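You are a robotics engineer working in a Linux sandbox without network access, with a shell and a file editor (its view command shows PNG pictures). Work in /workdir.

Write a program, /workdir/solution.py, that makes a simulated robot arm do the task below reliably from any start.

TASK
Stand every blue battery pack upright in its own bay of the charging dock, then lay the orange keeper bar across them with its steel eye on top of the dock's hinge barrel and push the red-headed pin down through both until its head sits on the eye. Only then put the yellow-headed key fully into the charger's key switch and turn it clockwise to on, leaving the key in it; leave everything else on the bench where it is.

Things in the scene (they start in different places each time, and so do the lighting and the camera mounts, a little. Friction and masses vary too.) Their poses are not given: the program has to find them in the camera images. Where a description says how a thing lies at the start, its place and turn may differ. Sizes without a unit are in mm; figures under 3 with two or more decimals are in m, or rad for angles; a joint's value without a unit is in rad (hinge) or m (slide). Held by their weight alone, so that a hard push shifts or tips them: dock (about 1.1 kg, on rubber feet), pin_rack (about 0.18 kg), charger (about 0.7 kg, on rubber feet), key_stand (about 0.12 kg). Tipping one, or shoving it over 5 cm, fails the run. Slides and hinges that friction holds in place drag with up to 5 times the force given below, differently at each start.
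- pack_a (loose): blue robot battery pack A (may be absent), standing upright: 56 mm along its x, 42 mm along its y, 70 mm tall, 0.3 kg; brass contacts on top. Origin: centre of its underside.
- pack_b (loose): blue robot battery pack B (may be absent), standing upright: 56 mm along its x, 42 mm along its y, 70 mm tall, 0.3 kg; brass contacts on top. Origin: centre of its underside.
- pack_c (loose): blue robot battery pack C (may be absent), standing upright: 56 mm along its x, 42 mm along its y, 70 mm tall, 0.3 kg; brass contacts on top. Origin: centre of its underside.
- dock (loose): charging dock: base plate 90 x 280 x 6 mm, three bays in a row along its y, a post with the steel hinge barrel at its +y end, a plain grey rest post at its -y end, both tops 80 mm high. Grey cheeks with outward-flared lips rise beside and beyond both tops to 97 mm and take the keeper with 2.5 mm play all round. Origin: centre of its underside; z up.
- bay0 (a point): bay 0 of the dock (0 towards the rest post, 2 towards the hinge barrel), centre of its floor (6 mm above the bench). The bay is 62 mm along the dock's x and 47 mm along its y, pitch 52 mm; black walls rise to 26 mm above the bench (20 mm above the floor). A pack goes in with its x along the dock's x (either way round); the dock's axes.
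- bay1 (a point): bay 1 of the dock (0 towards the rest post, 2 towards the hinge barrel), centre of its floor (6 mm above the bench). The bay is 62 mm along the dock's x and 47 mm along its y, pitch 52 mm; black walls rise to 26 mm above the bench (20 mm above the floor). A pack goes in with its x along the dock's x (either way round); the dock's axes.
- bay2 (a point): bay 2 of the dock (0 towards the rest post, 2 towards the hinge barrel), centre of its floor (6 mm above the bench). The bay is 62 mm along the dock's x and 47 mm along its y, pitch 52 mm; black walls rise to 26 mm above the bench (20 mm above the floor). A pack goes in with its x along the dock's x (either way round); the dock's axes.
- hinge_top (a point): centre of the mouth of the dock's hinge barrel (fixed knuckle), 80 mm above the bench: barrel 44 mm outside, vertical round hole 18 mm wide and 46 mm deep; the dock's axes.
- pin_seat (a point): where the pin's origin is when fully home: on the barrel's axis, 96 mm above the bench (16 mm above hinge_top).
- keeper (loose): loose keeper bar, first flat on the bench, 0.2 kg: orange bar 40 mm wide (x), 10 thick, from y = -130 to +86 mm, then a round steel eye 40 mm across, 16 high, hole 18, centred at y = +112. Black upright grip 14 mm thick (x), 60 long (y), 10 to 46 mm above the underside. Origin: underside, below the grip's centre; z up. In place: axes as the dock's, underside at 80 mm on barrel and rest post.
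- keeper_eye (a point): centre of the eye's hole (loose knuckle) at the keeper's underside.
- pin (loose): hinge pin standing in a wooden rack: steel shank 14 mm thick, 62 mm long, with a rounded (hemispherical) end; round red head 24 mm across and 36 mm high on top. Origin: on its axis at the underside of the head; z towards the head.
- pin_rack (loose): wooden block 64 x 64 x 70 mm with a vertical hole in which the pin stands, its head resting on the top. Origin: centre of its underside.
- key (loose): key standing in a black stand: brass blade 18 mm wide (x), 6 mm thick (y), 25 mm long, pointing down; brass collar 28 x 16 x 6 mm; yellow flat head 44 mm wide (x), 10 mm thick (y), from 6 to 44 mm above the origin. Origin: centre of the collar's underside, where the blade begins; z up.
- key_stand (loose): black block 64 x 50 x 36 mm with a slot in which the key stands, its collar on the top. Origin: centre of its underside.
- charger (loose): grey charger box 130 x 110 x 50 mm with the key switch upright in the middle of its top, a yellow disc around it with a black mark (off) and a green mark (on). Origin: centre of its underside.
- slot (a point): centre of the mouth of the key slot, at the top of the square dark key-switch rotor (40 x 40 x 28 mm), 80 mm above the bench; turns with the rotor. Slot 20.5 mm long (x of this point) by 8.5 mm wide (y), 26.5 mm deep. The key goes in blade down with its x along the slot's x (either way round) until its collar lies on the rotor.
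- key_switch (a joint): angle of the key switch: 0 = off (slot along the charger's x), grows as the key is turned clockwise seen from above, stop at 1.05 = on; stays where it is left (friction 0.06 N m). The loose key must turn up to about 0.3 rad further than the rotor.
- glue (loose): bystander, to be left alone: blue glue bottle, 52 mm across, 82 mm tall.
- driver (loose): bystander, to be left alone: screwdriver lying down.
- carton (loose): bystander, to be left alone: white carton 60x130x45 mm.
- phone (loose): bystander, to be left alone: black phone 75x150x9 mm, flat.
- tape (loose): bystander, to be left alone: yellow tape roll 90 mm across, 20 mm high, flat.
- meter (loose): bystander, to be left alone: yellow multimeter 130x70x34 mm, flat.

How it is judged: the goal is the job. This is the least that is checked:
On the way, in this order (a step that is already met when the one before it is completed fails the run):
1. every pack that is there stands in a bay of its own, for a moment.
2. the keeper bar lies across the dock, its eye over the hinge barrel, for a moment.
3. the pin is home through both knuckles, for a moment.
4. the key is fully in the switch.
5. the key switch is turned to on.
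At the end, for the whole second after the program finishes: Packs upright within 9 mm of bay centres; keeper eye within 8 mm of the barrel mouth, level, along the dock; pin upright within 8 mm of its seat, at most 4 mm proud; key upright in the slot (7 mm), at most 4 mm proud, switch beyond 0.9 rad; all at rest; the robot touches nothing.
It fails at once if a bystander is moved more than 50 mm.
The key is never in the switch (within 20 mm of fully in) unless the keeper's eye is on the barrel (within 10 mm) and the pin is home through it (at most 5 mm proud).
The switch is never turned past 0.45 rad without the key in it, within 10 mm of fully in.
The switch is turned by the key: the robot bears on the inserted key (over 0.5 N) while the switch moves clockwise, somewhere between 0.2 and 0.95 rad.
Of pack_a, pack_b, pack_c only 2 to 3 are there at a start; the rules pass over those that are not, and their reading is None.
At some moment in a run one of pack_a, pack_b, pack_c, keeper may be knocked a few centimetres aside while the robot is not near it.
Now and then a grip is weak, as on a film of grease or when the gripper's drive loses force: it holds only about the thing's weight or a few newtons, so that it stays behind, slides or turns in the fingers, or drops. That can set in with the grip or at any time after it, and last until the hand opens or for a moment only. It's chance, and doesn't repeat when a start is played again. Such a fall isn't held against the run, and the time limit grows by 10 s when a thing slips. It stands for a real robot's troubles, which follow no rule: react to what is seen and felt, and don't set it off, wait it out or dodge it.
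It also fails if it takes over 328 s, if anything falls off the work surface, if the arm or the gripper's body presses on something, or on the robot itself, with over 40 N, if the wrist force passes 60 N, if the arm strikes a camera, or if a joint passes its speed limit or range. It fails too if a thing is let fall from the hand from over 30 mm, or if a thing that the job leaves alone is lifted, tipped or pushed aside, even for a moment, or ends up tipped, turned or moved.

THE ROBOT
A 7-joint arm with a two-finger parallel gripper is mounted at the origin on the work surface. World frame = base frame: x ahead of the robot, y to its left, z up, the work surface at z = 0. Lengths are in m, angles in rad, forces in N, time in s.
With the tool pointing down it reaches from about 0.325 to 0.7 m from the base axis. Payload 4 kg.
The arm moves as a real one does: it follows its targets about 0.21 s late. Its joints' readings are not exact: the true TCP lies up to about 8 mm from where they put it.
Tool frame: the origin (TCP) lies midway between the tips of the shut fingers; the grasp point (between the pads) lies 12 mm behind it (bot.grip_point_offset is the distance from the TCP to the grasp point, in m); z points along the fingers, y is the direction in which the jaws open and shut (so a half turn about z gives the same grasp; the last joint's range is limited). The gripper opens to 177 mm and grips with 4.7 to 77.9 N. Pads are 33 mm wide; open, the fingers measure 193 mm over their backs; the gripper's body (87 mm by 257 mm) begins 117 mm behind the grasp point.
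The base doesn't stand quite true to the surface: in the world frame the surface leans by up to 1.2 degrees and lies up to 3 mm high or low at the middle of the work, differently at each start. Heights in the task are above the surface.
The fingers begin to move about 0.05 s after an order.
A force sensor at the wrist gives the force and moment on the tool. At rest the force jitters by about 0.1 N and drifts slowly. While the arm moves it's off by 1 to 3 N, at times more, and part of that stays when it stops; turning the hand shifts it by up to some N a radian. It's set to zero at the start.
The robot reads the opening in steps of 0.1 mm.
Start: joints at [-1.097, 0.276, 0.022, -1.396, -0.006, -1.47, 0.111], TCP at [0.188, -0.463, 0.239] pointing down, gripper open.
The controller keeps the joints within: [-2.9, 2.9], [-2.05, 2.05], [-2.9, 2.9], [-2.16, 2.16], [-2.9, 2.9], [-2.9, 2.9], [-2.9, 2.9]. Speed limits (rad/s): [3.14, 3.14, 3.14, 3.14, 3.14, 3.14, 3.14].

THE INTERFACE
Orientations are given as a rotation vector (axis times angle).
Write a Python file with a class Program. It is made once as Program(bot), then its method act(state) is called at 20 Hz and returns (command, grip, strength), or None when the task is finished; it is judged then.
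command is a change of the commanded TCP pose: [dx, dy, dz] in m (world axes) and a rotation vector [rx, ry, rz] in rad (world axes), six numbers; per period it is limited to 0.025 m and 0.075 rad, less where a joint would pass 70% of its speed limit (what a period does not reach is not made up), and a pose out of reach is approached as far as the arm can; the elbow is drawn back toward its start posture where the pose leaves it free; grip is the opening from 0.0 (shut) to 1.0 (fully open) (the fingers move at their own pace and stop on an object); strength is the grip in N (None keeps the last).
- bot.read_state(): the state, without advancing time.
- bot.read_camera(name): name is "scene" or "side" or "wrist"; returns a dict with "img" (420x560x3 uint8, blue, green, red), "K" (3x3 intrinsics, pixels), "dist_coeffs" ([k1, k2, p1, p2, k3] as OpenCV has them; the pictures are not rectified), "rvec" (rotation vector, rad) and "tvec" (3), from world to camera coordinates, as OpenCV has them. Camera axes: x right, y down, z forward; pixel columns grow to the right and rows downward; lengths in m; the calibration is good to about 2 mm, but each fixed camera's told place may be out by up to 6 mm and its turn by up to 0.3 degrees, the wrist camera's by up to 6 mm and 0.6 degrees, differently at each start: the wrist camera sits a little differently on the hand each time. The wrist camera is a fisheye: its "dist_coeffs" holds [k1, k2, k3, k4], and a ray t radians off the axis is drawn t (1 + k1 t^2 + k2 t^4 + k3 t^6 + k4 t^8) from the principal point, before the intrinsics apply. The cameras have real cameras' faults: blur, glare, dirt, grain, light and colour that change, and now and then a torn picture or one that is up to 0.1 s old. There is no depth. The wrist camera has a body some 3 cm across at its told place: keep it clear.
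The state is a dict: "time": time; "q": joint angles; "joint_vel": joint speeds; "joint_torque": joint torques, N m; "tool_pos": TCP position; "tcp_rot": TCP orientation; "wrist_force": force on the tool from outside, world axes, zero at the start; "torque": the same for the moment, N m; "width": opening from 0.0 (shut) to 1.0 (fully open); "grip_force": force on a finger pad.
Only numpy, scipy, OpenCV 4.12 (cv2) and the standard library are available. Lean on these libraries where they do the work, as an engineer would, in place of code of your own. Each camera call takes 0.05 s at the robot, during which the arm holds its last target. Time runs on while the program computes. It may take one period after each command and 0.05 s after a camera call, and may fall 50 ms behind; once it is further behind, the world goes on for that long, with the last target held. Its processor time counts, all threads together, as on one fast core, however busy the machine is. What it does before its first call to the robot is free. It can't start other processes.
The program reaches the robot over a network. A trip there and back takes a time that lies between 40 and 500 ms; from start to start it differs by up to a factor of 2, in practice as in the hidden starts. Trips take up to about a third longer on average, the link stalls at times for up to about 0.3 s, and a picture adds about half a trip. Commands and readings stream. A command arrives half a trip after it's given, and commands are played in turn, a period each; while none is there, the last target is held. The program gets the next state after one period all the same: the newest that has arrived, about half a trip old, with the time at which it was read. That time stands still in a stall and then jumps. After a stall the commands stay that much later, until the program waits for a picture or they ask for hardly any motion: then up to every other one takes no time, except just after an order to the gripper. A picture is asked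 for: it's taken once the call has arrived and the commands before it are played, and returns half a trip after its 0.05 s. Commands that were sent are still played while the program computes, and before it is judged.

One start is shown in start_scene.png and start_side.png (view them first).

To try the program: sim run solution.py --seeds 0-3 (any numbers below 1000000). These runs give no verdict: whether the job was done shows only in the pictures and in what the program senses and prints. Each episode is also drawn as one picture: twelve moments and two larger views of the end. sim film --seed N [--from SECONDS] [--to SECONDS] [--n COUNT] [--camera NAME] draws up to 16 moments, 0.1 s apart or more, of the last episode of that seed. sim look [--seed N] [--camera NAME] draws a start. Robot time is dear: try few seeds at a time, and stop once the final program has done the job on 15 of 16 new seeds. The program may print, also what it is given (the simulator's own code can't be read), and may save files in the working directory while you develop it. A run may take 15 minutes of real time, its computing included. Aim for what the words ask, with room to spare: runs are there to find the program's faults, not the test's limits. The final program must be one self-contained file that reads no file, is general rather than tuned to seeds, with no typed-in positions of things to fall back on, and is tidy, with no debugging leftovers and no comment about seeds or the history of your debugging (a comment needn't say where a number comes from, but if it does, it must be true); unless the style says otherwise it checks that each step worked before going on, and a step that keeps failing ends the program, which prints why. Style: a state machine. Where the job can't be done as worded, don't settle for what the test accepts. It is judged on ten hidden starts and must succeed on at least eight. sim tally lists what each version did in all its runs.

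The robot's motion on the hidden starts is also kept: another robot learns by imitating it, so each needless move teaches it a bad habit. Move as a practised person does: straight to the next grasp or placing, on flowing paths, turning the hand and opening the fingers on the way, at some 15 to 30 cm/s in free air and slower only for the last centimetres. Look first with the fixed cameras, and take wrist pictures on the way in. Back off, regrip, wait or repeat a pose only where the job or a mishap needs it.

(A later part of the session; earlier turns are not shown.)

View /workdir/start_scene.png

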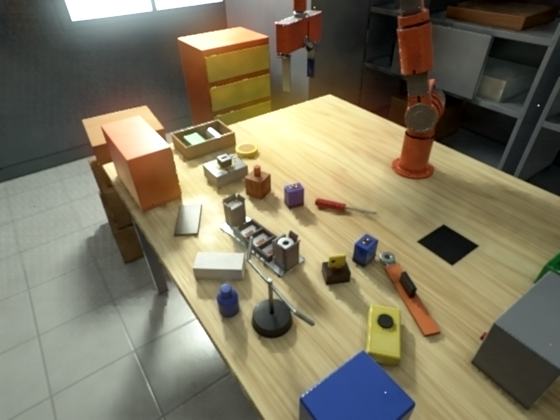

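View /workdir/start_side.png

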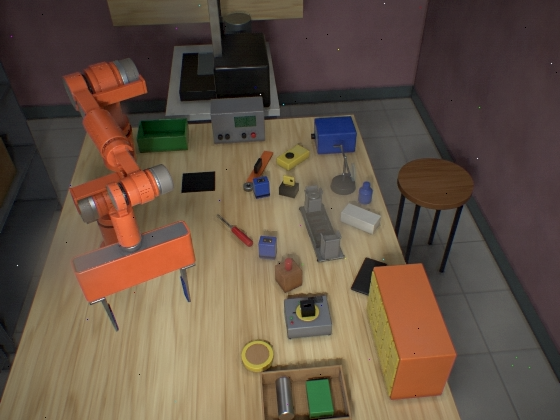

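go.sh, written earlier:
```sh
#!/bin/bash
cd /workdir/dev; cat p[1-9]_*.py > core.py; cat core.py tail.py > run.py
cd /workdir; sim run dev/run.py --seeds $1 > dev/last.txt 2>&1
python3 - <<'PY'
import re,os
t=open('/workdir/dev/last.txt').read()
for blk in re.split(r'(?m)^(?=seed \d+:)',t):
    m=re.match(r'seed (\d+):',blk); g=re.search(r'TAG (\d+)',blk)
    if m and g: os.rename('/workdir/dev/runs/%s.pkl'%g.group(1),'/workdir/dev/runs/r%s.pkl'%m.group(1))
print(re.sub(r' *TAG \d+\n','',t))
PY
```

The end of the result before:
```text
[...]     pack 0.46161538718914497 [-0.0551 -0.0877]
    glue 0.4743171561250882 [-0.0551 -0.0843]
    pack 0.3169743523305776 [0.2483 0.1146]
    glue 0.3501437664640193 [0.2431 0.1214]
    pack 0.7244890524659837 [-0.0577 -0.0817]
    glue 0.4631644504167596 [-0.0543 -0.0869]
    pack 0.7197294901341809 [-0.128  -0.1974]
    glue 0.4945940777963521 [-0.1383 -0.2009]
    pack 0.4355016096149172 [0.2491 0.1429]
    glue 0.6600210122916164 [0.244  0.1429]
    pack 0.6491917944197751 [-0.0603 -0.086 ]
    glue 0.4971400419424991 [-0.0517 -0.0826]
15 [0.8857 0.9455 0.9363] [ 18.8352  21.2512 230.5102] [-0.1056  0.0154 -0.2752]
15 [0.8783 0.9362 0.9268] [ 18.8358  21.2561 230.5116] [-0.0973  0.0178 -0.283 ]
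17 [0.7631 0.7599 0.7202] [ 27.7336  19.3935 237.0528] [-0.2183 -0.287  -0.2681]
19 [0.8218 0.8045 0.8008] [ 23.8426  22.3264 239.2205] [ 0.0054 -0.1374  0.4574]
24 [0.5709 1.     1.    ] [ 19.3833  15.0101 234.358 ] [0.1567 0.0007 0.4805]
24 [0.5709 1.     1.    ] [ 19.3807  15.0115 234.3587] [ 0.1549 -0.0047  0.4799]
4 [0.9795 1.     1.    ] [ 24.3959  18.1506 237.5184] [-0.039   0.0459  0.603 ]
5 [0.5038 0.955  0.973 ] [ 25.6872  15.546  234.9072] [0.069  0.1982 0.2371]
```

```bash
cd /workdir/dev; python3 - <<'EOF'
from ed import sub
sub('p5_find.py','''            yield self.match(look, position, yaw)
''','''            score, T = self.match(look, position, yaw)
            nearest = np.linalg.norm(self.grid - T[:2, 3], axis=2).argmin()
            if self.allowed.flat[nearest]:
                yield score, T
''')
sub('p4_world.py','def measure(self, picture, thing):','def measure(self, picture, thing, least=0.5):','fit.quality > 0.5','fit.quality > least',
'''    def hole_contrast(''','''    def calibrate(self, picture):
        """Finds how the wrist camera sits on the hand: roughly first, then again from there."""
        doubts = self.P.copy()
        self.measure(picture, self.hand, 0.25)
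        self.P = doubts
        self.measure(picture, self.hand)

    def hole_contrast(''')
sub('p7_job.py','self.world.measure(self.photograph("wrist"), self.world.hand)','self.world.calibrate(self.photograph("wrist"))')
EOF
cat > brief.sh <<'EOF'
for s in "$@"; do echo "== $s"; python3 rep.py $s | grep -E 'RELOC|hold|reached|polish|NOTE' | grep -v 'in place' | awk '{$1=$1};1' | tr '\n' '|' | cut -c1-2500; echo; done
EOF
export OPENBLAS_NUM_THREADS=1; python3 surv.py; time ./go.sh 3-5,15; bash brief.sh 3 4 5 15
```

```text
n 57 time 2.6176118593157893 3.538175516 0.13409091900000192 hinge 0.723198 hand [np.float64(0.8), np.float64(0.93), np.float64(0.94), np.float64(0.94), np.float64(0.94)]
[] []
seed 3: ran (77.99 s, 3.25 s of it while the program computed)
  peaks (forces smoothed over 0.04 s; joint_speed as a share of its limit): {'wrist_N': 26.72, 'joint_speed': 0.3}
  printed:
     10.9 s: the pack is in place
     19.2 s: the pack is in place
     29.1 s: the pack is in place
     40.0 s: the keeper is in place
     49.7 s: the pin caught 55 mm above its seat
     53.5 s: the pin caught 55 mm above its seat
     57.3 s: the pin caught 53 mm above its seat
     59.2 s: the pin has shifted in the fingers
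     61.0 s: the pin caught 58 mm above its seat
     63.0 s: the pin has shifted in the fingers
     64.8 s: the pin caught 56 mm above its seat
     68.5 s: the pin caught 56 mm above its seat
     70.4 s: the pin has shifted in the fingers
     72.2 s: the pin caught 59 mm above its seat
     75.9 s: the pin caught 58 mm above its seat
    Giving up: the step 'align' keeps failing for the pin
seed 4: ran (61.41 s, 1.05 s of it while the program computed)
  peaks (forces smoothed over 0.04 s; joint_speed as a share of its limit): {'wrist_N': 25.7, 'joint_speed': 0.47}
  printed:
      8.9 s: the pack caught 32 mm above its seat
     13.7 s: the pack is in place
     21.9 s: the pack is in place
     26.6 s: the grip on the keeper gave way; setting it down
     36.7 s: the keeper is in place
     46.7 s: the pin is in place
     59.0 s: the key is in place
     59.9 s: done; the switch is at 1.03 rad
seed 5: ran (53.58 s, 0.78 s of it while the program computed)
  peaks (forces smoothed over 0.04 s; joint_speed as a share of its limit): {'wrist_N': 22.9, 'joint_speed': 0.29}
  printed:
     10.1 s: the pack is in place
     18.8 s: the pack is in place
     28.5 s: the keeper is in place
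     38.3 s: the pin is in place
     51.2 s: the key is in place
     52.1 s: done; the switch is at 1.02 rad
seed 15: ran (58.32 s, 0.63 s of it while the program computed)
  peaks (forces smoothed over 0.04 s; joint_speed as a share of its limit): {'wrist_N': 16.22, 'joint_speed': 0.51}
  printed:
     10.7 s: the pack is in place
     14.7 s: the grip on the pack gave way; setting it down
     23.4 s: the pack is in place
     34.1 s: the keeper is in place
     43.9 s: the pin is in place
     55.9 s: the key is in place
     56.8 s: done; the switch is at 1.02 rad
seed 3 drawn, picture: /workdir/pics/film_39_3.png
seed 4 drawn, picture: /workdir/pics/film_39_4.png
seed 5 drawn, picture: /workdir/pics/film_39_5.png
seed 15 drawn, picture: /workdir/pics/film_39_15.png
4 run

== 3
8.6 hold False 0.8969894929299767 [ 0.07 0.11 -0.77] [ 0.05 -0.03 -0.13] shift [0.18 0.59 0.37]|10.3 reached 0.2|16.9 hold False 0.7931171535159033 [ 0.01 0.13 -0.2 ] [-0.14 0.02 -0.13] shift [ 0.04 0.26 -0.65]|18.6 reached 0.8|26.7 hold False 0.871648192904952 [-0.06 -0.59 0.02] [ 0.28 -0.01 -0. ] shift [ 0.1 -1.38 -0.03]|28.4 reached 0.6|32.5 RELOC keeper 0.24 0.9271721306274232 [-12.25 15.88]|37.7 hold False 0.727253191289642 [ 0.16 0.46 -0.24] [-0.13 0.24 -0.01] shift [-0.55 -1.15 -0.58]|39.4 reached 0.9|48.3 RELOC keeper 0.49 0.48614140579097026 [0. 0.]|48.3 hold False 0.8331653541142922 [ 0.33 0. -0.22] [-0.07 0.29 -0. ] shift [-0.01 -1. 0.95]|49.7 reached 55.0|49.7 NOTE the pin caught 55 mm above its seat|50.8 RELOC keeper 0.46 0.45999238897315625 [0. 0.]|51.6 polish 0.71 [673.51 74.29 165.9 ] lean 1|51.6 polish 0.72 [673.55 74.32 165.89] lean 1|51.6 polish 0.68 [673.1 75.55 162.95] lean 1|51.6 polish 0.73 [673.51 74.59 166.17] lean 1|51.6 polish 0.73 [673.56 74.32 165.82] lean 1|51.6 hold False 0.7462280679291259 [ 0.08 0.11 -0.16] [ 0.15 0.07 -0. ] shift [-0.12 -0.31 8.98]|53.5 reached 54.7|53.5 NOTE the pin caught 55 mm above its seat|55.5 polish 0.73 [673.36 74.3 167.16] lean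 2|55.5 polish 0.73 [673.34 74.31 167.1 ] lean 2|55.5 polish 0.59 [672.9 76.74 160.18] lean 1|55.5 polish 0.73 [673.38 74.33 167.13] lean 2|55.5 polish 0.72 [673.31 74.32 167.05] lean 2|55.5 hold False 0.6387006693723662 [ 0.08 0.07 -0.11] [ 0.11 -0.05 0. ] shift [-0.02 0.57 10.33]|57.3 reached 53.2|57.3 NOTE the pin caught 53 mm above its seat|58.5 RELOC keeper 0.49 0.48994129115565455 [0. 0.]|59.2 polish 0.69 [673.79 76.13 167.34] lean 6|59.2 polish 0.69 [673.77 76.12 167.31] lean 6|59.2 polish 0.69 [673.79 76.13 167.32] lean 6|59.2 polish 0.59 [673.38 78.76 159.54] lean 6|59.2 polish 0.64 [673.05 74.49 166.13] lean 4|59.2 hold True 0.9361141341606706 [1.43 0.89 4.14] [ 4.27 -4.4 0.18] shift [-0.42 -0.35 5.99]|59.2 NOTE the pin has shifted in the fingers|61.0 reached 57.7|61.0 NOTE the pin caught 58 mm above its seat|62.2 RELOC keeper 0.45 0.4511513431256446 [0. 0.]|63.0 polish 0.75 [674.6 77.52 166.69] lean 4|63.0 polish 0.74 [674.71 77.48 166.66] lean 4|63.0 polish 0.75 [674.62 77.3 166.58] lean 3|63.0 polish 0.75 [674.73 77.66 166.77] lean 4|63.0 polish 0.70 [674.17 76.12 166.49] lean 2|63.0 hold True 1.0000000000000002 [ 1.39 1.13 -1.05] [ 1.8 -2.98 0.12] shift [-1.04 -2.13 8.27]|63.0 NOTE the pin has shifted in the fingers|64.8 reached 55.6|64.8 NOTE the pin caught 56

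== 4
8.4 hold False 0.8940439182394374 [-0.14 -0.13 0.05] [-0.95 -0.09 0.09] shift [-0.59 -0.85 2.89]|8.9 reached 32.3|8.9 NOTE the pack caught 32 mm above its seat|10.8 polish 0.61 [626.35 33.28 51.57] lean 0|10.8 polish 0.60 [626.15 33.33 51.59] lean 0|10.8 polish 0.61 [626.18 33.3 51.47] lean 0|10.8 polish 0.54 [627.71 58.68 32.66] lean 39|10.8 polish 0.61 [626.3 33.29 51.61] lean 0|10.8 hold False 0.9089020093835947 [ 0.04 -0.13 -0.5 ] [ 0.07 0.01 -0.05] shift [ -0.2 0.19 -10.01]|13.1 reached 1.3|19.6 hold False 0.8805304886770297 [ 0.03 -0. -0.54] [ 0.79 0.05 -0.01] shift [-0.94 -0.21 -0.1 ]|21.3 reached 0.7|26.6 NOTE the grip on the keeper gave way; setting it down|34.4 hold False 0.9846225530094977 [-0.21 -0.91 -0.59] [-0.15 -0.01 -0.07] shift [-0.13 0.29 -0.67]|36.1 reached 1.9|43.0 hold False 0.9642482055922879 [-0.21 -0.24 -0.06] [-0.31 0.13 -0. ] shift [ 0.61 0.24 -0.06]|46.1 reached 0.2|54.2 hold False 0.9521773826564653 [ 0.03 -0.03 -0. ] [ 0.02 0.31 -0.02] shift [-1.1 0.44 0.18]|56.1 reached 0.8|59.9 NOTE done; the switch is at 1.03 rad|

== 5
8.0 hold False 0.9084256820364144 [ 0.01 0.5 -0.42] [-0.8 -0.15 -0.06] shift [-1.12 -1.15 2.91]|9.6 reached -0.5|16.6 hold False 0.906098446120613 [ 0.1 0.08 -0.04] [-0.35 -0.04 0.03] shift [-1.52 -1.18 -0.88]|18.3 reached 1.2|26.3 hold False 0.9499598000361924 [-0.1 0.08 0.52] [-0.61 0.42 -0.01] shift [-1.37 -0.08 -0.62]|28.0 reached 0.9|34.7 hold False 0.7302613549843956 [-0.15 0.08 -0.05] [-0.78 0.21 -0. ] shift [-0.16 -0.89 1.58]|37.8 reached -1.4|46.6 hold False 0.9526013004161634 [-0.28 0.02 0.06] [-0.06 -0.2 -0. ] shift [-1.25 0.73 -1.15]|48.4 reached 0.9|52.1 NOTE done; the switch is at 1.02 rad|

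== 15
8.4 hold False 0.9761929090700782 [0.12 0.28 1.66] [ 0.41 0.05 -0.02] shift [ 0.36 -1.13 0.02]|10.1 reached 0.5|14.7 NOTE the grip on the pack gave way; setting it down|21.1 hold False 0.9596805174862854 [ 0.11 -0.02 -0.32] [ 0.19 0.03 -0.15] shift [-0.46 0.26 0.28]|22.9 reached 0.2|31.9 hold False 0.9360643692525792 [-0.13 -0.37 0.26] [-0.11 -0.13 0.09] shift [-0.03 -0.43 -0.52]|33.5 reached 2.4|40.2 hold False 0.8592160392390198 [-0.31 -0.09 -0.49] [-0.16 -0.07 0. ] shift [ 1.49 -0.06 0.53]|43.4 reached -0.4|51.2 hold False 1.0 [ 0.11 -0.02 -0.02] [ 0.07 -0.15 0.03] shift [-0.96 1.55 0.84]|53.1 reached -0.4|56.8 NOTE done; the switch is at 1.02 rad|


real	6m9.391s
user	0m0.153s
sys	0m0.072s
```

```bash
cd /workdir/dev; wc -l p*.py tail.py; cat p1_geom.py p2_models.py p3_view.py
```

```bash
cd /workdir/dev; cat p4_world.py p5_find.py
```

```bash
cd /workdir/dev; cat p6_arm.py; cat tail.py go.sh rep.py brief.sh sig.py
```

```bash
cd /workdir/dev; head -c 29000 p7_job.py
```

```bash
cd /workdir/dev; tail -c +29001 p7_job.py
```

```text
  190 p1_geom.py
   52 p2_models.py
  122 p3_view.py
  208 p4_world.py
  250 p5_find.py
  286 p6_arm.py
  585 p7_job.py
   38 probe.py
   47 probe2.py
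    9 probe3.py
   43 tail.py
 1830 total
from collections import Counter, namedtuple
from functools import lru_cache

import cv2
import numpy as np
from scipy.linalg import eigvalsh
from scipy.ndimage import maximum_filter
from scipy.spatial import ConvexHull
from scipy.spatial.transform import Rotation

cv2.setNumThreads(1)
MM = 1e-3
DEG = np.pi / 180
X, Y, Z = np.eye(3)
STROKE = 177 * MM
PERIOD = 0.05


# ---------------------------------------------------------------- geometry

def rot(vector):
    return cv2.Rodrigues(np.asarray(vector, float))[0]


def rotvec(matrix):
    return Rotation.from_matrix(matrix).as_rotvec()


def pose(position=(0, 0, 0), turn=(0, 0, 0)):
    T = np.eye(4)
    T[:3, :3] = rot(turn)
    T[:3, 3] = position
    return T


def inverse(T):
    inv = np.eye(4)
    inv[:3, :3] = T[:3, :3].T
    inv[:3, 3] = -T[:3, :3].T @ T[:3, 3]
    return inv


def apply(T, points):
    return points @ T[:3, :3].T + T[:3, 3]


def adjoint(T):
    """Carries a twist (shift, turn) from the frame T into T's parent."""
    A = np.zeros((6, 6))
    A[:3, :3] = A[3:, 3:] = T[:3, :3]
    A[:3, 3:] = np.cross(T[:3, 3], T[:3, :3].T).T
    return A


def unit(v):
    return v / np.maximum(np.linalg.norm(v, axis=-1, keepdims=True), 1e-12)


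def dot(a, b):
    return np.einsum("...i,...i", a, b)


def wrap(angle, period=2 * np.pi):
    return (angle + period / 2) % period - period / 2


def first(items):
    return items[0]


def heading(T):
    return np.arctan2(T[1, 0], T[0, 0])


# The arm: offset from the previous joint, and axis, of each joint.
JOINTS = [((0, 0, 0), Z), ((0, 0.0656, 0.2338), Y), ((0, 0, 0), Z), ((0, -0.0658, 0.4486), -Y),
          ((0, 0, 0), Z), ((0, -0.0526, 0.3753), -Y), ((0, 0, 0.3888), Z)]
START_JOINTS = (-1.097, 0.276, 0.022, -1.396, -0.006, -1.47, 0.111)


def kinematics(q):
    """A point on each joint's axis, the axes' directions, and the hand's pose."""
    T, points, axes = np.eye(4), [], []
    for (offset, axis), angle in zip(JOINTS, q):
        T = T @ pose(offset, axis * angle)
        points.append(T[:3, 3])
        axes.append(T[:3, :3] @ axis)
    return np.array(points), np.array(axes), T @ pose(turn=Z * np.pi)


# ---------------------------------------------------------------- shapes (sizes in mm)

class Solid:
    """A convex part with rounded edges. It hides what is behind it and, if drawn, shows edges."""

    def __init__(self, corners, radius=0.0, drawn=True):
        self.corners, self.radius, self.drawn = np.array(corners, float) * MM, radius, drawn
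        hull = ConvexHull(self.corners)
        self.planes = np.unique(hull.equations.round(6), axis=0) - [0, 0, 0, radius * MM]
        self.edges = []
        for i, neighbours in enumerate(hull.neighbors if drawn else []):
            for j in neighbours[neighbours > i]:
                n1, n2 = hull.equations[[i, j], :3]
                if n1 @ n2 < 0.999:
                    a, b = self.corners[np.intersect1d(hull.simplices[i], hull.simplices[j])]
                    self.edges.append((a, b, n1, n2, radius * MM))

    def moved(self, T):
        return Solid(apply(T, self.corners) / MM, self.radius, self.drawn)


class Outline:
    """A line on a flat face: the rim of a hole or of a patch of colour."""

    def __init__(self, points, normal=Z, closed=True):
        self.points, self.normal, self.closed = np.array(points, float) * MM, normal, closed
        ends = np.roll(self.points, -1, 0) if closed else self.points[1:]
        self.edges = [(a, b, normal, normal, 0.0) for a, b in zip(self.points, ends)]

    def moved(self, T):
        return Outline(apply(T, self.points) / MM, T[:3, :3] @ self.normal, self.closed)


def span(size):
    return size if isinstance(size, tuple) else (-size / 2, size / 2)


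def box(x, y, z, radius=0.0, drawn=True):
    """Each size is either a centred length or a (from, to) pair."""
    xs, ys, zs = [(lo + radius, hi - radius) for lo, hi in map(span, (x, y, z))]
    return Solid([(a, b, c) for a in xs for b in ys for c in zs], radius, drawn)


def rectangle(x, y, z):
    (x0, x1), (y0, y1) = span(x), span(y)
    return [(x0, y0, z), (x1, y0, z), (x1, y1, z), (x0, y1, z)]


def circle(diameter, z, x=0.0, y=0.0, sides=20):
    angles = np.arange(sides) * 2 * np.pi / sides
    return [(x + diameter / 2 * np.cos(a), y + diameter / 2 * np.sin(a), z) for a in angles]


def cylinder(diameter, z, y=0.0):
    return Solid(circle(diameter, z[0], y=y) + circle(diameter, z[1], y=y))


class Shape:
    """Solids and outlines, with points sampled along all their edges."""

    def __init__(self, parts, spacing=3.0):
        self.solids = solids = [part for part in parts if isinstance(part, Solid)]
        self.planes = np.vstack([solid.planes for solid in solids])
        self.first_plane = np.cumsum([0] + [len(solid.planes) for solid in solids[:-1]])
        self.corners = np.vstack([solid.corners for solid in solids])
        self.centre = (self.corners.min(0) + self.corners.max(0)) / 2
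        self.size = np.linalg.norm(self.corners - self.centre, axis=1).max()
        rows = []
        for a, b, n1, n2, radius in (edge for part in parts for edge in part.edges):
            count = max(1, round(np.linalg.norm(b - a) / (spacing * MM)))
            for u in (np.arange(count) + 0.5) / count:
                rows.append(np.r_[a + u * (b - a), unit(b - a), n1, n2, radius])
        rows = np.random.default_rng(0).permutation(np.reshape(rows, (-1, 13)))
        self.points, self.tangents, self.n1, self.n2 = np.split(rows[:, :12], 4, axis=1)
        self.radii = rows[:, 12:]
        bend = dot(self.n1, self.n2)
        self.smooth = (bend > 0.9) & (bend < 0.9999)

    def hides(self, eye, points, margin):
        """Which points lie behind the solids, grown by the margin, as seen from the eye."""
        normals = self.planes[:, :3]
        at_eye = normals @ eye + self.planes[:, 3] - margin
        slope = (points - eye) @ normals.T
        cross = -at_eye / np.where(np.abs(slope) < 1e-12, 1e-12, slope)
        enter = np.maximum.reduceat(np.where(slope < 0, cross, 0.0), self.first_plane, axis=1)
        leave = np.minimum.reduceat(np.where(slope >= 0, cross, 1.0), self.first_plane, axis=1)
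        return ((enter < leave) & (enter < 1)).any(1)

    def visible_edges(self, eye, limit):
        """Points on the edges that show from the eye, and their tangents."""
        rays = unit(eye - self.points)
        f1, f2 = dot(self.n1, rays), dot(self.n2, rays)
        rim = (f1 > 0) != (f2 > 0)
        keep = np.flatnonzero(rim | ((f1 > 0) & (f2 > 0) & ~self.smooth))[:limit]
        outward = unit(self.n1[keep] + self.n2[keep])
        across = unit(np.cross(rays[keep], self.tangents[keep]))
        across *= np.sign(dot(across, outward))[:, None]
        points = self.points[keep] + self.radii[keep] * np.where(rim[keep, None], across, outward)
        seen = ~self.hides(eye, points, -0.3 * MM - 0.45 * self.radii[keep])
        return points[seen], self.tangents[keep][seen]


def cheek(outward, face, width, bottom):
    """A wall of the dock with its flared lip; `face` is where its inner side lies along `outward`."""
    def solid(section):
        return Solid([outward * (face + d) + np.abs(outward[[1, 0, 2]]) * along + Z * z
                      for d, z in section for along in span(width)])
    return [solid([(0, bottom), (5.5, bottom), (0, 88.5), (5.5, 88.5)]),
            solid([(0, 88.5), (5.5, 87.5), (6.5, 97.5), (9, 95.7)])]


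BAY_Y = (-52, 0, 52)
HINGE_Y = 112
PARTS = {
    "pack": [box(55.4, 41.4, (0, 70), 2), Outline(rectangle(30, 20, 70.3))],
    "dock": [box(90, 280, (0, 6)),
             *[box((x, x + 7), 161, (6, 26), drawn=False) for x in (-38, 31)],
             *[box(76, (y, y + 5), (6, 26), drawn=False) for y in (-80.5, -28.5, 23.5, 75.5)],
             Outline(rectangle(76, 161, 26)),
             *[Outline(rectangle(62, (y - 23.5, y + 23.5), 26)) for y in BAY_Y],
             *[Outline(rectangle(30, (y - 6, y + 6), 6.5)) for y in BAY_Y],
             box(56, (90, 135), (6, 33), drawn=False), box(44, (81, 88), (6, 80)), box(46, (-133, -100), (6, 80)),
             cylinder(43, (33, 80), HINGE_Y), Outline(circle(18, 80, y=HINGE_Y)),
             *cheek(X, 22.5, (97, 127), 34), *cheek(-X, 22.5, (97, 127), 34), *cheek(Y, 134.5, 44, 34),
             *cheek(X, 22.5, (-133, -100), 7), *cheek(-X, 22.5, (-133, -100), 7), *cheek(-Y, 132.5, 44, 7)],
    "keeper": [box(40, (-130, 86), (0, 10), 1), box(14, 60, (10, 46), 1.5), box(20, (84, 96), (0, 12), drawn=False),
               cylinder(39.5, (0, 16), HINGE_Y), Outline(circle(18, 16, y=HINGE_Y))],
    "rack": [box(64, 64, (0, 70))],
    "pin": [cylinder(23.6, (0, 36)), Solid(circle(14, 0) + circle(14, -55) + circle(10, -60) + [(0, 0, -62)])],
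    "stand": [box(64, 50, (0, 36))],
    "key": [box(44, 10, (6, 44), 3), box(28, 16, (0, 6)), box(18, 6, (-25, 0))],
    "charger": [box(130, 110, (0, 50), 1.5), Outline(circle(68, 51.5))],
    "rotor": [box(40, 40, (-28, 0)), Outline(rectangle(23.5, 12, 0))],
    "glue": [cylinder(52, (0, 52)), Solid(circle(52, 52) + circle(28, 62), drawn=False), cylinder(28, (62, 82))],
}
SHAPES = {kind: Shape(parts, 2.0 if kind in ("pin", "key", "rotor") else 3.0) for kind, parts in PARTS.items()}


@lru_cache(maxsize=None)
def hand_shape(opening):
    """The gripper in the tool frame, at an opening in mm."""
    parts = [box(51.6, 236.4, (-215, -149.4), drawn=False),
             Outline([(25.8, -118.2, -175), (25.8, -118.2, -149.4), (25.8, 118.2, -149.4), (25.8, 118.2, -175)],
                     X, closed=False)]
    for side in (-1, 1):
        face = side * opening / 2
        back = face + side * 2
        parts += [Solid([(x, face + side * y, z) for x in (-16, 16)
                         for y, z in ((0.5, -5), (8, -5), (0.5, -150), (22, -150))], drawn=False),
                  Outline([(-15.5, face, -58), (-15.5, face, -4.9), (15.5, face, -4.9)], -side * Y, closed=False),
                  Outline([(14.9, back, -18), (14.9, back, -78), (-6, back, -78)], -side * Y, closed=False)]
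    return Shape(parts)


# ---------------------------------------------------------------- pictures

STEP = 0.5          # px between the samples of an edge profile
OPPONENT = np.float32([[1 / 3, 1 / 3, 1 / 3], [0, -0.9, 0.9], [0.7, -0.35, -0.35]])


class Picture:
    """One camera image and the arm's readings when it was taken."""

    def __init__(self, name, shot, state):
        self.name = name
        self.image = shot["img"]
        self.K, self.distortion = np.array(shot["K"]), np.array(shot["dist_coeffs"])
        self.told = inverse(pose(shot["tvec"], shot["rvec"]))
        self.state = state
        self.camera = self.reading = None
        self.colours = cv2.transform(np.float32(self.image), OPPONENT)
        small = cv2.resize(self.image, None, fx=0.125, fy=0.125, interpolation=cv2.INTER_AREA)
        self.backdrop = cv2.resize(cv2.medianBlur(small, 13), self.image.shape[1::-1])

    def project(self, points):
        """Pixels of points given in camera coordinates."""
        k = self.distortion
        off_axis = np.maximum(np.hypot(points[..., 0], points[..., 1]), 1e-9)
        if self.name == "wrist":
            t = np.arctan2(off_axis, points[..., 2])
            radius = t * np.polyval([k[3], k[2], k[1], k[0], 1], t * t)
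        else:
            t = off_axis / np.maximum(points[..., 2], 1e-3)
            radius = t * np.polyval([k[4], k[1], k[0], 1], t * t)
        return points[..., :2] * (radius / off_axis)[..., None] * self.K.diagonal()[:2] + self.K[:2, 2]

    def contains(self, pixels, border=4):
        height, width = self.image.shape[:2]
        inside = (pixels > border).all(-1) & (pixels < [width - border, height - border]).all(-1)
        if self.name == "wrist":
            inside &= np.linalg.norm(pixels - self.K[:2, 2], axis=-1) < 1.15 * self.K[0, 0]
        return inside


def sample(image, pixels, method=cv2.INTER_LINEAR):
    return cv2.remap(image, np.float32(pixels), None, method, borderMode=cv2.BORDER_REPLICATE)


Fit = namedtuple("Fit", "twist doubt information evidence quality")


class Edges:
    """The picture's contrast across a shape's edges, near where the shape is expected.

    `gain` turns a small twist of the shape, in its own frame, into the pixel shift of each edge point.
    """

    def __init__(self, picture, T, points, tangents, reach):
        eye = inverse(T)[:3, 3]
        across = unit(np.cross(points - eye, tangents))
        nudged = np.stack([points, points + MM * tangents, points + MM * across])
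        at, along, aside = picture.project(apply(T, nudged))
        along, aside = along - at, aside - at
        normal = unit(along) @ [[0, 1], [-1, 0]]
        scale = dot(normal, aside)
        foreshortened = np.linalg.norm(along, axis=1) < 0.3 * np.abs(scale)
        keep = picture.contains(at) & ~foreshortened
        self.count = int(keep.sum())
        if self.count < 8:
            return
        at, normal, along = at[keep], normal[keep], unit(along[keep])
        self.pixels, self.normal = at, normal
        shift = across[keep] * scale[keep, None] / MM
        self.gain = np.c_[shift, np.cross(points[keep], shift)]

        self.half = int(reach / STEP) + 2
        offsets = np.arange(-self.half - 1, self.half + 2) * STEP
        line = at[:, None] + offsets[:, None] * normal[:, None]
        method = cv2.INTER_CUBIC if reach < 12 else cv2.INTER_LINEAR
        profile = sum(sample(picture.colours, line + d * along[:, None], method) for d in (-1.2, 0, 1.2))
        slope = (profile[:, 2:] - profile[:, :-2]) / 3
        steepness = np.sqrt(dot(slope, slope))
        light = 0.4 * sample(picture.backdrop, at[:, None]).mean(2) + 0.2 * profile[..., 0].mean(1, keepdims=True) + 12
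        contrast = steepness / light
        self.brightening = slope[..., 0] / (steepness + 1e-6)
        floor = max(0.05, 2.5 * np.percentile(contrast, 35))
        self.strength = contrast ** 2 / (contrast ** 2 + floor ** 2)
        c = np.pad(contrast, ((0, 0), (1, 1)), constant_values=np.inf)
        left, mid, right = c[:, :-2], c[:, 1:-1], c[:, 2:]
        self.peak = (mid >= left) & (mid > right) & (self.strength > 0.3)
        with np.errstate(invalid="ignore", divide="ignore"):
            fraction = np.where(self.peak, 0.5 * (left - right) / (left - 2 * mid + right), 0)
        self.peak_at = offsets[1:-1] + STEP * fraction

    def scores(self, twists, tolerance):
        """For each twist, the share of edge points that would lie on an edge of the picture."""
        spread = np.arange(-8, 9) * STEP
        kernel = np.float32(np.exp(-0.5 * (spread / tolerance) ** 2))[None]
        support = np.minimum(cv2.filter2D(np.float32(self.strength * self.peak), -1, kernel,
                                          borderType=cv2.BORDER_CONSTANT), 1)
        columns = np.float32(twists) @ np.float32(self.gain.T / STEP) + self.half
        rows = np.broadcast_to(np.arange(self.count, dtype=np.float32), columns.shape)
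        return cv2.remap(support, columns, np.ascontiguousarray(rows), cv2.INTER_LINEAR).mean(1)

    def fit(self, twist, doubt):
        """Refines the twist. A seventh unknown takes up the way bright areas bleed into dark ones."""
        prior = np.zeros((7, 7))
        prior[:6, :6], prior[6, 6] = np.linalg.inv(doubt), 1 / 0.25 ** 2
        estimate, rows = np.r_[twist, 0.0], np.arange(self.count)
        for tolerance in (1.2, 0.9, 0.7, 0.55, 0.5):
            miss = self.peak_at - (self.gain @ estimate[:6])[:, None] - self.brightening * estimate[6]
            match = self.peak * self.strength / (1 + (miss / (2 * tolerance)) ** 2) ** 3
            best = match.argmax(1)
            weight = match[rows, best] / 0.6 ** 2
            A = np.c_[self.gain, self.brightening[rows, best]]
            H, b = (A.T * weight) @ A, (A.T * weight) @ self.peak_at[rows, best]
            estimate = np.linalg.solve(H + prior, b)
        # The quality is the share of points matched among the edges that run the worst way.
        matched = (np.abs(miss[rows, best]) < 1.0) & (match[rows, best] > 0)
        slack = 4 * np.eye(2)
        quality = eigvalsh(self.normal[matched].T @ self.normal[matched] + slack * matched.mean(),
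                           self.normal.T @ self.normal + slack)[0]
        bleed = H[:6, 6] / (H[6, 6] + prior[6, 6])
        return Fit(estimate[:6], doubt, H[:6, :6] - np.outer(bleed, H[6, :6]), b[:6] - bleed * b[6], quality)
```

```text


# ---------------------------------------------------------------- what is where

SCATTER = np.vstack([np.zeros(6), np.random.default_rng(0).standard_normal((1499, 6))])


def spread(shift, turn):
    """A twist's covariance from standard deviations in mm and degrees."""
    return np.diag(np.r_[np.ones(3) * shift * MM, np.ones(3) * turn * DEG] ** 2)


def turned(covariance, T):
    """A covariance given in the axes of T's parent, in T's own axes."""
    A = np.kron(np.eye(2), T[:3, :3].T)
    return A @ covariance @ A.T


def moved(T, twist):
    return T @ pose(twist[:3], twist[3:])


class Frame:
    """A pose relative to a parent frame. Its error, a twist, is part of the World's filter."""

    def __init__(self, slot, kind):
        self.slot, self.kind = slot, kind
        self.shape = SHAPES.get(kind)
        self.parent, self.local = None, np.eye(4)
        self.quality = None     # how well it fitted the last picture; None if it was out of sight

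    @property
    def pose(self):
        return self.parent.pose @ self.local if self.parent else self.local


class World:
    """One Kalman filter over the things' poses, the bench's lean, the cameras' mounts and the joints' errors."""

    SIZE = 7 + 6 * 18

    def __init__(self):
        self.P = np.zeros((self.SIZE, self.SIZE))
        self.P[:7, :7] = np.eye(7) * 0.004 ** 2
        self.joint_errors = np.zeros(7)
        self.frames, self.things, self.cameras = [], [], {}
        self.bench = self.add("bench", None, pose((0.5, 0, 0)), spread((0, 0, 3), (0.6, 0.6, 0)))
        self.hand = self.add("hand", None, np.eye(4), spread(0, 0))
        self.mount = self.links = self.joint_twists = None
        self.play = np.eye(4)

    def add(self, kind, parent, local, covariance):
        frame = Frame(slice(7 + 6 * len(self.frames), 13 + 6 * len(self.frames)), kind)
        self.frames.append(frame)
        if frame.shape:
            self.things.append(frame)
        self.reset(frame, parent, local, covariance)
        return frame

    def reset(self, frame, parent, local, covariance):
        frame.parent, frame.local = parent, local
        self.P[frame.slot] = self.P[:, frame.slot] = 0
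        self.P[frame.slot, frame.slot] = covariance

    def turn_round(self, thing):
        """Swaps a thing's ends, leaving whatever stands on it in place."""
        half_turn = pose(turn=Z * np.pi)
        A = adjoint(half_turn)
        thing.local = thing.local @ half_turn
        self.P[thing.slot] = A @ self.P[thing.slot]
        self.P[:, thing.slot] = self.P[:, thing.slot] @ A.T
        for child in self.things:
            if child.parent is thing:
                child.local = half_turn @ child.local

    def jacobian(self, frame):
        """The frame's world twist as a linear function of the filter's state."""
        J = np.zeros((6, self.SIZE))
        while frame:
            J[:, frame.slot] = adjoint(frame.pose)
            if frame is self.hand:
                J[:, :7] = self.joint_twists
            frame = frame.parent
        return J

    def arm_error(self, q):
        """The transform from the hand's pose as the robot reads it to its true pose."""
        links, axes, _ = kinematics(q)
        return pose(self.joint_errors @ np.cross(links, axes), self.joint_errors @ axes)

    def set_arm(self, reading, q):
        self.links, axes, _ = kinematics(q)
        self.joint_twists = np.c_[np.cross(self.links, axes), axes].T
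        self.reset(self.hand, None, self.arm_error(q) @ reading, spread(0.8, 0.08))

    def take_in(self, picture):
        """Makes the picture's moment the present one."""
        state = picture.state
        picture.reading = pose(state["tool_pos"], state["tcp_rot"])
        self.hand.shape = hand_shape(round(state["width"] * STROKE / MM * 2) / 2)
        if picture.name == "wrist":
            if self.mount is None:
                self.mount = inverse(picture.reading) @ picture.told
                self.cameras["wrist"] = self.add("camera", self.hand, self.mount, spread(3, 0.3))
            picture.reading = picture.told @ inverse(self.mount)
        elif picture.name not in self.cameras:
            self.cameras[picture.name] = self.add("camera", None, picture.told, spread(3.5, 0.2))
        self.set_arm(picture.reading, state["q"])
        picture.camera = self.cameras[picture.name]

    def clear_view(self, picture, things=()):
        """A mask of the pixels that neither the robot nor the given things cover."""
        height, width = picture.image.shape[:2]
        clear = np.zeros((height, width), np.float32)
        clear[2:-2, 2:-2] = 1
        to_camera = inverse(picture.camera.pose)
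        body, *fingers = self.hand.shape.solids
        covers = [apply(self.hand.pose, finger.corners) for finger in fingers]
        for thing in things:
            covers += [apply(thing.pose, solid.corners) for solid in thing.shape.solids]
        if picture.name == "wrist":
            rim = np.linspace(*body.corners[[5, 7]], 15)
            rim = picture.project(apply(to_camera @ self.hand.pose, rim))
            rim = np.vstack([(0, rim[0, 1]), rim, (width, rim[-1, 1]), (width, height), (0, height)])
            cv2.fillPoly(clear, [np.int32(rim)], 0)
        else:
            covers.append(apply(self.hand.pose, body.corners))
            chain = apply(to_camera, np.vstack([self.links[[0, 1, 3, 5]], apply(self.hand.pose, Z * -0.2)]))
            for a, b in zip(chain, chain[1:]):
                ends = np.int32(picture.project(np.array([a, b])))
                cv2.line(clear, ends[0], ends[1], 0, int(0.17 * picture.K[0, 0] / min(a[2], b[2])))
        for corners in covers:
            cv2.fillPoly(clear, [cv2.convexHull(np.int32(picture.project(apply(to_camera, corners))))], 0)
        return cv2.erode(clear, np.ones((5, 5)))

    def hidden(self, eye, points, ignore=()):
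        """Which world points are hidden from the eye by the known things or the hand."""
        hidden = np.zeros(len(points), bool)
        rays = unit(points - eye)
        for other in self.things + [self.hand]:
            if other not in ignore:
                T = other.pose
                centre = apply(T, other.shape.centre) - eye
                near = centre @ centre - (rays @ centre) ** 2 < (other.shape.size + 4 * MM) ** 2
                if near.any():
                    held = any(thing.parent is other for thing in ignore)
                    T, margin = inverse(T), MM * (0 if held else 2 if other is self.hand else 0.8)
                    hidden[near] |= other.shape.hides(apply(T, eye), apply(T, points[near]), margin)
        return hidden

    def edges(self, picture, shape, T, reach, ignore=(), limit=600):
        """The Edges of a shape at the world pose T, without those that lie in the shadow at its foot."""
        camera = picture.camera.pose
        points, tangents = shape.visible_edges(apply(inverse(T), camera[:3, 3]), limit)
        in_world = apply(T, points)
        keep = apply(inverse(self.bench.pose), in_world)[:, 2] > 2 * MM
        keep &= ~self.hidden(camera[:3, 3], in_world, ignore)
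        return Edges(picture, inverse(camera) @ T, points[keep], tangents[keep], reach)

    def fit(self, picture, thing, T, doubt):
        """Fits the thing's shape to the picture near the world pose T, which is uncertain by `doubt`."""
        pixel = max(np.linalg.norm((T - picture.camera.pose)[:3, 3]), 0.2) / picture.K[0, 0]
        scale = np.r_[np.ones(3), np.full(3, thing.shape.size)] / pixel
        doubt = doubt + np.diag((0.25 / scale) ** 2)
        variances, directions = np.linalg.eigh(doubt * np.outer(scale, scale))
        reach = np.clip(3 * np.sqrt(variances[-1]) + 3, 4, 25)
        edges = self.edges(picture, thing.shape, T, reach, [thing])
        if edges.count < 15:
            return None
        root = directions * np.sqrt(variances) / scale[:, None]
        steps = np.zeros(6)
        for width, tolerance in ((1.3, max(0.8, reach / 12)), (0.4, 0.9), (0.15, 0.7)):
            trials = steps + width * SCATTER[:1200 if reach > 7 else 200]
            steps = trials[np.argmax(edges.scores(trials @ root.T, tolerance) - 0.004 * dot(trials, trials))]
        return edges.fit(root @ steps, doubt)

    def measure(self, picture, thing, least=0.5):
        """Corrects the filter by how the thing shows in the picture, provided that it fits."""
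        J = adjoint(inverse(thing.pose)) @ (self.jacobian(thing) - self.jacobian(picture.camera))
        fit = self.fit(picture, thing, thing.pose, J @ self.P @ J.T)
        thing.quality = fit and fit.quality
        if fit and fit.quality > least:
            gain = self.P @ J.T @ np.linalg.inv(np.eye(6) + fit.information @ fit.doubt)
            self.P -= gain @ fit.information @ J @ self.P
            self.P = (self.P + self.P.T) / 2
            error = gain @ fit.evidence
            self.joint_errors += error[:7]
            self.hand.local = pose(*np.split(self.joint_twists @ error[:7], 2)) @ self.hand.local
            for frame in self.frames:
                frame.local = moved(frame.local, error[frame.slot])
        return thing.quality

    def calibrate(self, picture):
        """Finds how the wrist camera sits on the hand: roughly first, then again from there."""
        doubts = self.P.copy()
        self.measure(picture, self.hand, 0.25)
        self.P = doubts
        self.measure(picture, self.hand)

    def hole_contrast(self, picture, thing, y):
        """How much darker the spot at height 80 on the thing's y axis is than the ring around it."""
        points = apply(thing.pose, np.array(circle(30, 80, y=y, sides=12) + circle(7, 80, y=y, sides=6)) * MM)
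        camera = picture.camera.pose
        pixels = picture.project(apply(inverse(camera), points))
        if not picture.contains(pixels).all() or self.hidden(camera[:3, 3], points, [thing]).any():
            return 0.2
        light = sample(picture.colours, pixels[None])[0, :, 0]
        return (np.percentile(light[:12], 35) - np.median(light[12:])) / (light.mean() + 10)


# ---------------------------------------------------------------- finding things anywhere on the bench

def ramp(value, low, high):
    return np.clip((value - low) / (high - low), 0, 1)


def colour_maps(picture):
    """How much each pixel looks like each colour, judged against the bench around it."""
    backdrop = np.float32(picture.backdrop)
    floor = 0.08 * backdrop.mean(2, keepdims=True) + 2
    image = cv2.GaussianBlur(np.float32(picture.image), (0, 0), 0.8)
    blue, green, red = cv2.split(cv2.log((image + floor) / (backdrop + floor)))
    # Glare and overexposure wash out the wood's own colour, and every other colour with it.
    vivid = np.clip(cv2.transform(cv2.log(backdrop + floor), np.float32([[-1, 0.5, 0.5]])), 0.05, 0.45)
    boost = 1 / (0.45 + 1.3 * vivid)
    light, warm, cool = (blue + green + red) / 3 * boost, (red - green) * boost, (blue - green) * boost
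    black = ramp(-light, 0.25, 0.8) * ramp(np.hypot(warm, cool - 0.2), 0.75, 0.4)
    grey = ramp(cool - warm - 0.35 * np.minimum(light, 0), 0.08, 0.25) * ramp(cool - warm, 0.95, 0.65)
    return {"blue": ramp(cool - 0.5 * warm, 0.25 + 0.4 * vivid, 0.6 + 0.45 * vivid),
            "orange": ramp(warm - 0.5 * cool, 0.15, 0.5),
            "red": ramp(warm, 0.3, 0.8) * ramp(cool - 0.1 * warm, -0.2, 0.05),
            "brown": ramp(warm, 0.08, 0.25) * ramp(-light, 0.05, 0.3),
            "yellow": ramp(-cool - 0.7 * np.abs(warm), 0.08, 0.35),
            "black": black,
            "grey": np.maximum(grey, black)}


def marks(colour, weight, points):
    """Points of a thing (mm) at which a colour should show or, with a negative weight, should not."""
    return [(colour, weight / len(points), *point) for point in points]


class Look:
    """How to recognise a thing standing on the bench, with whatever stands in it."""

    def __init__(self, kind, period, colour_marks, elongated=False, topped_by=None):
        self.kind = kind
        self.period = period            # a turn by this angle makes no difference to the colours
        self.marks = colour_marks
        self.elongated = elongated      # the colours tell the turn, give or take a half turn
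        self.top = topped_by and (topped_by[0], pose((0, 0, topped_by[1] * MM)))
        top_parts = [part.moved(self.top[1]) for part in PARTS[self.top[0]]] if self.top else []
        self.shape = Shape(PARTS[kind] + top_parts, 4.0)


LOOKS = {
    "dock": Look("dock", np.pi,
                 marks("black", 0.5, [(x, y, 20) for x in (-33, 33) for y in (-70, -26, 26, 70)])
                 + marks("grey", 0.5, [(0, y, z) for y in (-116, 112) for z in (20, 50, 70)])
                 + marks("grey", -0.4, [(x, y, 0) for x in (-75, 75) for y in (-100, -50, 0, 50, 100)])
                 + marks("blue", -0.5, [(0, y, 40) for y in range(-120, 121, 40)]),
                 elongated=True),
    "charger": Look("charger", np.pi,
                    marks("black", 0.3, [(0, 0, 60), (0, 0, 70)]) + marks("yellow", 0.5, circle(58, 50, sides=8))
                    + marks("grey", 0.5, rectangle(100, 80, 50) + rectangle(100, 80, 20))
                    + marks("yellow", -0.5, rectangle(100, 80, 50)) + marks("grey", -0.4, circle(58, 50, sides=8)),
                    topped_by=("rotor", 80)),
    "keeper": Look("keeper", 2 * np.pi,
                   marks("orange", 0.7, [(0, y, 10) for y in (-118, -95, -70, 55, 75)])
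                   + marks("black", 0.2, [(0, y, 30) for y in (-18, 0, 18)]) + marks("grey", 0.1, [(0, 112, 10)])
                   + marks("orange", -0.6, [(x, y, 0) for x in (-40, 40) for y in (-100, -60, 70)])
                   + marks("orange", -0.2, [(0, 112, 10), (0, -150, 0)]),
                   elongated=True),
    "rack": Look("rack", np.pi / 2,
                 marks("red", 0.6, [(0, 0, 80), (0, 0, 100)])
                 + marks("brown", 0.4, circle(40, 20, sides=4) + circle(40, 50, sides=4))
                 + marks("brown", -0.4, circle(170, 50, sides=8)) + marks("red", -0.5, circle(70, 100, sides=8)),
                 topped_by=("pin", 70)),
    "stand": Look("stand", np.pi,
                  marks("yellow", 0.5, [(0, 0, 60), (0, 0, 70)]) + marks("black", 0.5, circle(36, 10, sides=6))
                  + marks("yellow", -0.5, circle(100, 60, sides=8)) + marks("black", -0.3, circle(140, 10, sides=8)),
                  topped_by=("key", 36)),
    "pack": Look("pack", np.pi,
                 marks("blue", 1.0, circle(40, 10, sides=6) + circle(40, 60, sides=6))
                 + marks("blue", -0.5, circle(130, 30, sides=8))),
    "glue": Look("glue", 0.1, []),
}

# For a thing that has fallen: its colour, points (mm) inside its coloured part, and turns (degrees) it may lie at.
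Fallen = namedtuple("Fallen", "colour points attitudes")
FALLEN = {
    "pack": Fallen("blue", rectangle(30, 24, 20) + rectangle(30, 24, 50),
                   [Z * 0, X * 30, X * 60, X * 90, Y * 30, Y * 60, Y * 90]),
    "keeper": Fallen("orange", [(0, y, 5) for y in (-120, -90, -60, 50, 78)], [X * a for a in (0, 12, -12, 26, -26)]),
    "pin": Fallen("red", circle(10, 12, sides=3) + circle(10, 24, sides=3), [X * 86, X * 55, X * 25, X * 115]),
    "key": Fallen("yellow", rectangle(20, 2, 17) + rectangle(20, 2, 33), [X * 90, X * 60, X * 25, Y * 25, X * 115]),
}

REACH = (0.27, 0.80)
CONVINCING = 0.55


class Finder:
    """Searches pictures for things: colours propose places, edges decide between them.

    Poses are given in the bench's frame. The search covers the arm's reach, or `radius` around `centre`.
    The `sought` things hide nothing; the pixels of the `known` ones propose nothing.
    """

    CELL, BORDER = 6 * MM, 30

    def __init__(self, world, pictures, centre=None, radius=None, sought=(), known=()):
        self.world, self.pictures, self.sought = world, pictures, sought
        self.slack = 5 * MM             # how far the cameras may disagree
        base = apply(inverse(world.bench.pose), np.zeros(3))[:2]
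        if centre is None:
            low, high = base + [0, -REACH[1]], base + REACH[1]
        else:
            centre = apply(inverse(world.bench.pose), centre)[:2]
            low, high = centre - radius - 0.15, centre + radius + 0.15
        self.grid = np.stack(np.meshgrid(*[np.arange(a, b, self.CELL) for a, b in zip(low, high)], indexing="ij"), -1)
        distance = np.linalg.norm(self.grid - base, axis=2)
        self.allowed = (distance > REACH[0]) & (distance < REACH[1])
        if centre is not None:
            self.allowed &= np.linalg.norm(self.grid - centre, axis=2) < radius
        self.maps = [colour_maps(picture) for picture in pictures]
        self.clear = [world.clear_view(picture, known) for picture in pictures]
        self.layers, self.lookups = {}, {}

    def exclude(self, thing):
        """Nothing else stands where this thing does."""
        corners = apply(inverse(self.world.bench.pose) @ thing.pose, thing.shape.corners)[:, 1::-1]
        cells = np.int32(np.rint((corners - self.grid[0, 0, ::-1]) / self.CELL))
        taken = cv2.fillConvexPoly(np.zeros(self.allowed.shape, np.uint8), cv2.convexHull(cells), 1)
        self.allowed &= cv2.dilate(taken, np.ones((3, 3))) == 0

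    def layer(self, colour, height, views):
        """The colour's map seen from above at a height, averaged over the cameras that have a clear view."""
        if height not in self.lookups:
            points = apply(self.world.bench.pose, np.dstack([self.grid, np.full(self.allowed.shape, height * MM)]))
            pixels = [np.float32(p.project(apply(inverse(p.camera.pose), points))) for p in self.pictures]
            self.lookups[height] = pixels, [sample(clear, at) for clear, at in zip(self.clear, pixels)]
        if (colour, height, views) not in self.layers:
            pixels, clear = self.lookups[height]
            total = sum(sample(self.maps[v][colour], pixels[v]) * clear[v] for v in views)
            self.layers[colour, height, views] = np.pad(total / np.maximum(sum(clear[v] for v in views), 1), self.BORDER)
        return self.layers[colour, height, views]

    def proposals(self, colour_marks, yaws, count, least, views=None):
        """The best places by colour: (score, position, turn)."""
        views = views or tuple(range(len(self.pictures)))
        rows, columns = self.allowed.shape
        scores = np.zeros((len(yaws), rows, columns), np.float32)
        for score, yaw in zip(scores, yaws):
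            turn = rot(Z * yaw)[:2, :2] * MM / self.CELL
            for colour, weight, x, y, z in colour_marks:
                i, j = np.rint(turn @ (x, y)).astype(int) + self.BORDER
                score += weight * self.layer(colour, z, views)[i:i + rows, j:j + columns]
        best = cv2.GaussianBlur(scores.max(0), (0, 0), 1.0)
        for _ in range(count):
            best *= self.allowed
            i, j = np.unravel_index(best.argmax(), best.shape)
            if best[i, j] < least:
                return
            least = max(least, 0.35 * best[i, j])
            yield best[i, j], self.grid[i, j], yaws[scores[:, i, j].argmax()]
            best[np.linalg.norm(self.grid - self.grid[i, j], axis=2) < 0.045] = 0

    def align(self, shape, T, shift, turn, tolerance):
        """The best fit of the edges within a level shift and turn of the pose T: (score, pose)."""
        shifts = np.linspace(-shift, shift, 15)
        turns = np.linspace(-turn, turn, 3 if shape.size < 0.1 else 7)
        steps = np.stack(np.meshgrid(turns, shifts, shifts, indexing="ij"), -1)
        twists = steps.reshape(-1, 3) @ np.kron(np.eye(2), T[:3, :3])[[5, 0, 1]]
        cost = 0.03 * dot(steps[..., 1:], steps[..., 1:]) / shift ** 2
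        in_world, views = self.world.bench.pose @ T, []
        for picture in self.pictures:
            pixel = np.linalg.norm((in_world - picture.camera.pose)[:3, 3]) / picture.K[0, 0]
            reach = (1.3 * shift + turn * shape.size) / pixel + 2
            edges = self.world.edges(picture, shape, in_world, reach, self.sought, 60 + int(shape.size * 2400))
            if edges.count >= 15:
                views.append(edges.scores(twists, max(tolerance, shift / pixel / 12)).reshape(cost.shape) - cost)
        if not views:
            return 0.0, T
        leeway = round(self.slack / 2 / (shifts[1] - shifts[0])) if len(views) > 1 else 0
        scores = np.mean([maximum_filter(view, (1, 2 * leeway + 1, 2 * leeway + 1)) for view in views], 0)
        best = (scores + 1e-3 * np.mean(views, 0)).argmax()
        return scores.flat[best], moved(T, twists[best])

    def match(self, look, position, yaw):
        """The best fit of the edges near a proposed place: (score, pose)."""
        yaws = [yaw] if look.elongated else np.arange(0, look.period, 18 * DEG)
        rough = [self.align(look.shape, pose(np.r_[position, 0], Z * a), 24 * MM, 6 * DEG, 1.0) for a in yaws]
        rough = [T for _, T in sorted(rough, key=first, reverse=True)[:2]]
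        if look.elongated:
            flipped = pose(np.r_[position, 0], Z * (yaw + np.pi))
            rough += [self.align(look.shape, flipped, 24 * MM, 6 * DEG, 1.0)[1]]
        return max((self.align(look.shape, T, 12 * MM, 3.5 * DEG, 0.7) for T in rough), key=first)

    def candidates(self, look, count, least=0.15, views=None):
        """Yields (edge score, pose), the best by colour first."""
        yaws = np.arange(0, look.period, (7.5 if look.elongated else 45) * DEG)
        for _, position, yaw in self.proposals(look.marks, yaws, count, least, views):
            score, T = self.match(look, position, yaw)
            nearest = np.linalg.norm(self.grid - T[:2, 3], axis=2).argmin()
            if self.allowed.flat[nearest]:
                yield score, T

    def best(self, look, count):
        """The first convincing candidate, or else the best; if need be each camera proposes on its own."""
        found = [(0.0, None)]
        singly = [(v,) for v in range(len(self.pictures))] if len(self.pictures) > 1 else []
        for views in [None] + singly:
            for candidate in self.candidates(look, count, views=views):
                found.append(candidate)
                if candidate[0] > CONVINCING:
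                    return candidate
        return max(found, key=first)

    def polish(self, thing, T, doubt):
        """Fits a pose in all six degrees of freedom to all pictures: (score by edges and colour, pose)."""
        world, fallen = self.world, FALLEN[thing.kind]
        T = world.bench.pose @ T
        for scale in (1, 0.6, 0.3):
            fits = [world.fit(picture, thing, T, doubt * scale ** 2 + spread(1, 0.1)) for picture in self.pictures]
            information = np.linalg.inv(doubt) + sum(fit.information for fit in fits if fit)
            T = moved(T, np.linalg.solve(information, sum((fit.evidence for fit in fits if fit), np.zeros(6))))
        points, tints = apply(T, np.array(fallen.points) * MM), []
        for picture, maps in zip(self.pictures, self.maps):
            camera = picture.camera.pose
            pixels = picture.project(apply(inverse(camera), points))
            seen = picture.contains(pixels) & ~world.hidden(camera[:3, 3], points, self.sought)
            tints += list(sample(maps[fallen.colour], pixels[None])[0, seen])
        T = inverse(world.bench.pose) @ T
        off_colour = max(0, 0.45 - np.mean(tints)) if tints else 0.1
        return self.align(thing.shape, T, 3 * MM, 0.5 * DEG, 0.7)[0] - 0.7 * off_colour, T

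    def fallen_poses(self, thing, before):
        """Poses that the thing may have fallen into, the likeliest first, from where its colour has turned up."""
        fallen = FALLEN[thing.kind]
        maps = self.maps
        self.maps = [{fallen.colour: np.maximum(now[fallen.colour] - before.get((picture.name, fallen.colour), 0), 0)}
                     for picture, now in zip(self.pictures, maps)]
        middle = np.mean(fallen.points, 0)
        elongated = thing.kind == "keeper"
        places = [(*place, height) for height in range(10, 131, 12) for place in self.proposals(
            marks(fallen.colour, 1, [(x, y, height) for x, y, _ in fallen.points - middle]),
            np.arange(0, 360, 7.5 if elongated else 360) * DEG, 2, 0.15)]
        self.maps, self.layers, tried, poses = maps, {}, [], []
        for _, position, yaw, height in sorted(places, key=first, reverse=True):
            centre = np.r_[position, height * MM]
            if len(tried) < 3 and all(np.linalg.norm(centre - other) > 25 * MM for other in tried):
                tried.append(centre)
                for turn in [yaw, yaw + np.pi] if elongated else np.arange(0, 360, 24) * DEG:
                    for attitude in fallen.attitudes:
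                        T = pose(centre, Z * turn) @ pose(turn=attitude * DEG) @ pose(-middle * MM)
                        poses.append(self.align(thing.shape, T, (30 if elongated else 15) * MM, 8 * DEG, 1.0))
        return [T for _, T in sorted(poses, key=first, reverse=True)]
```

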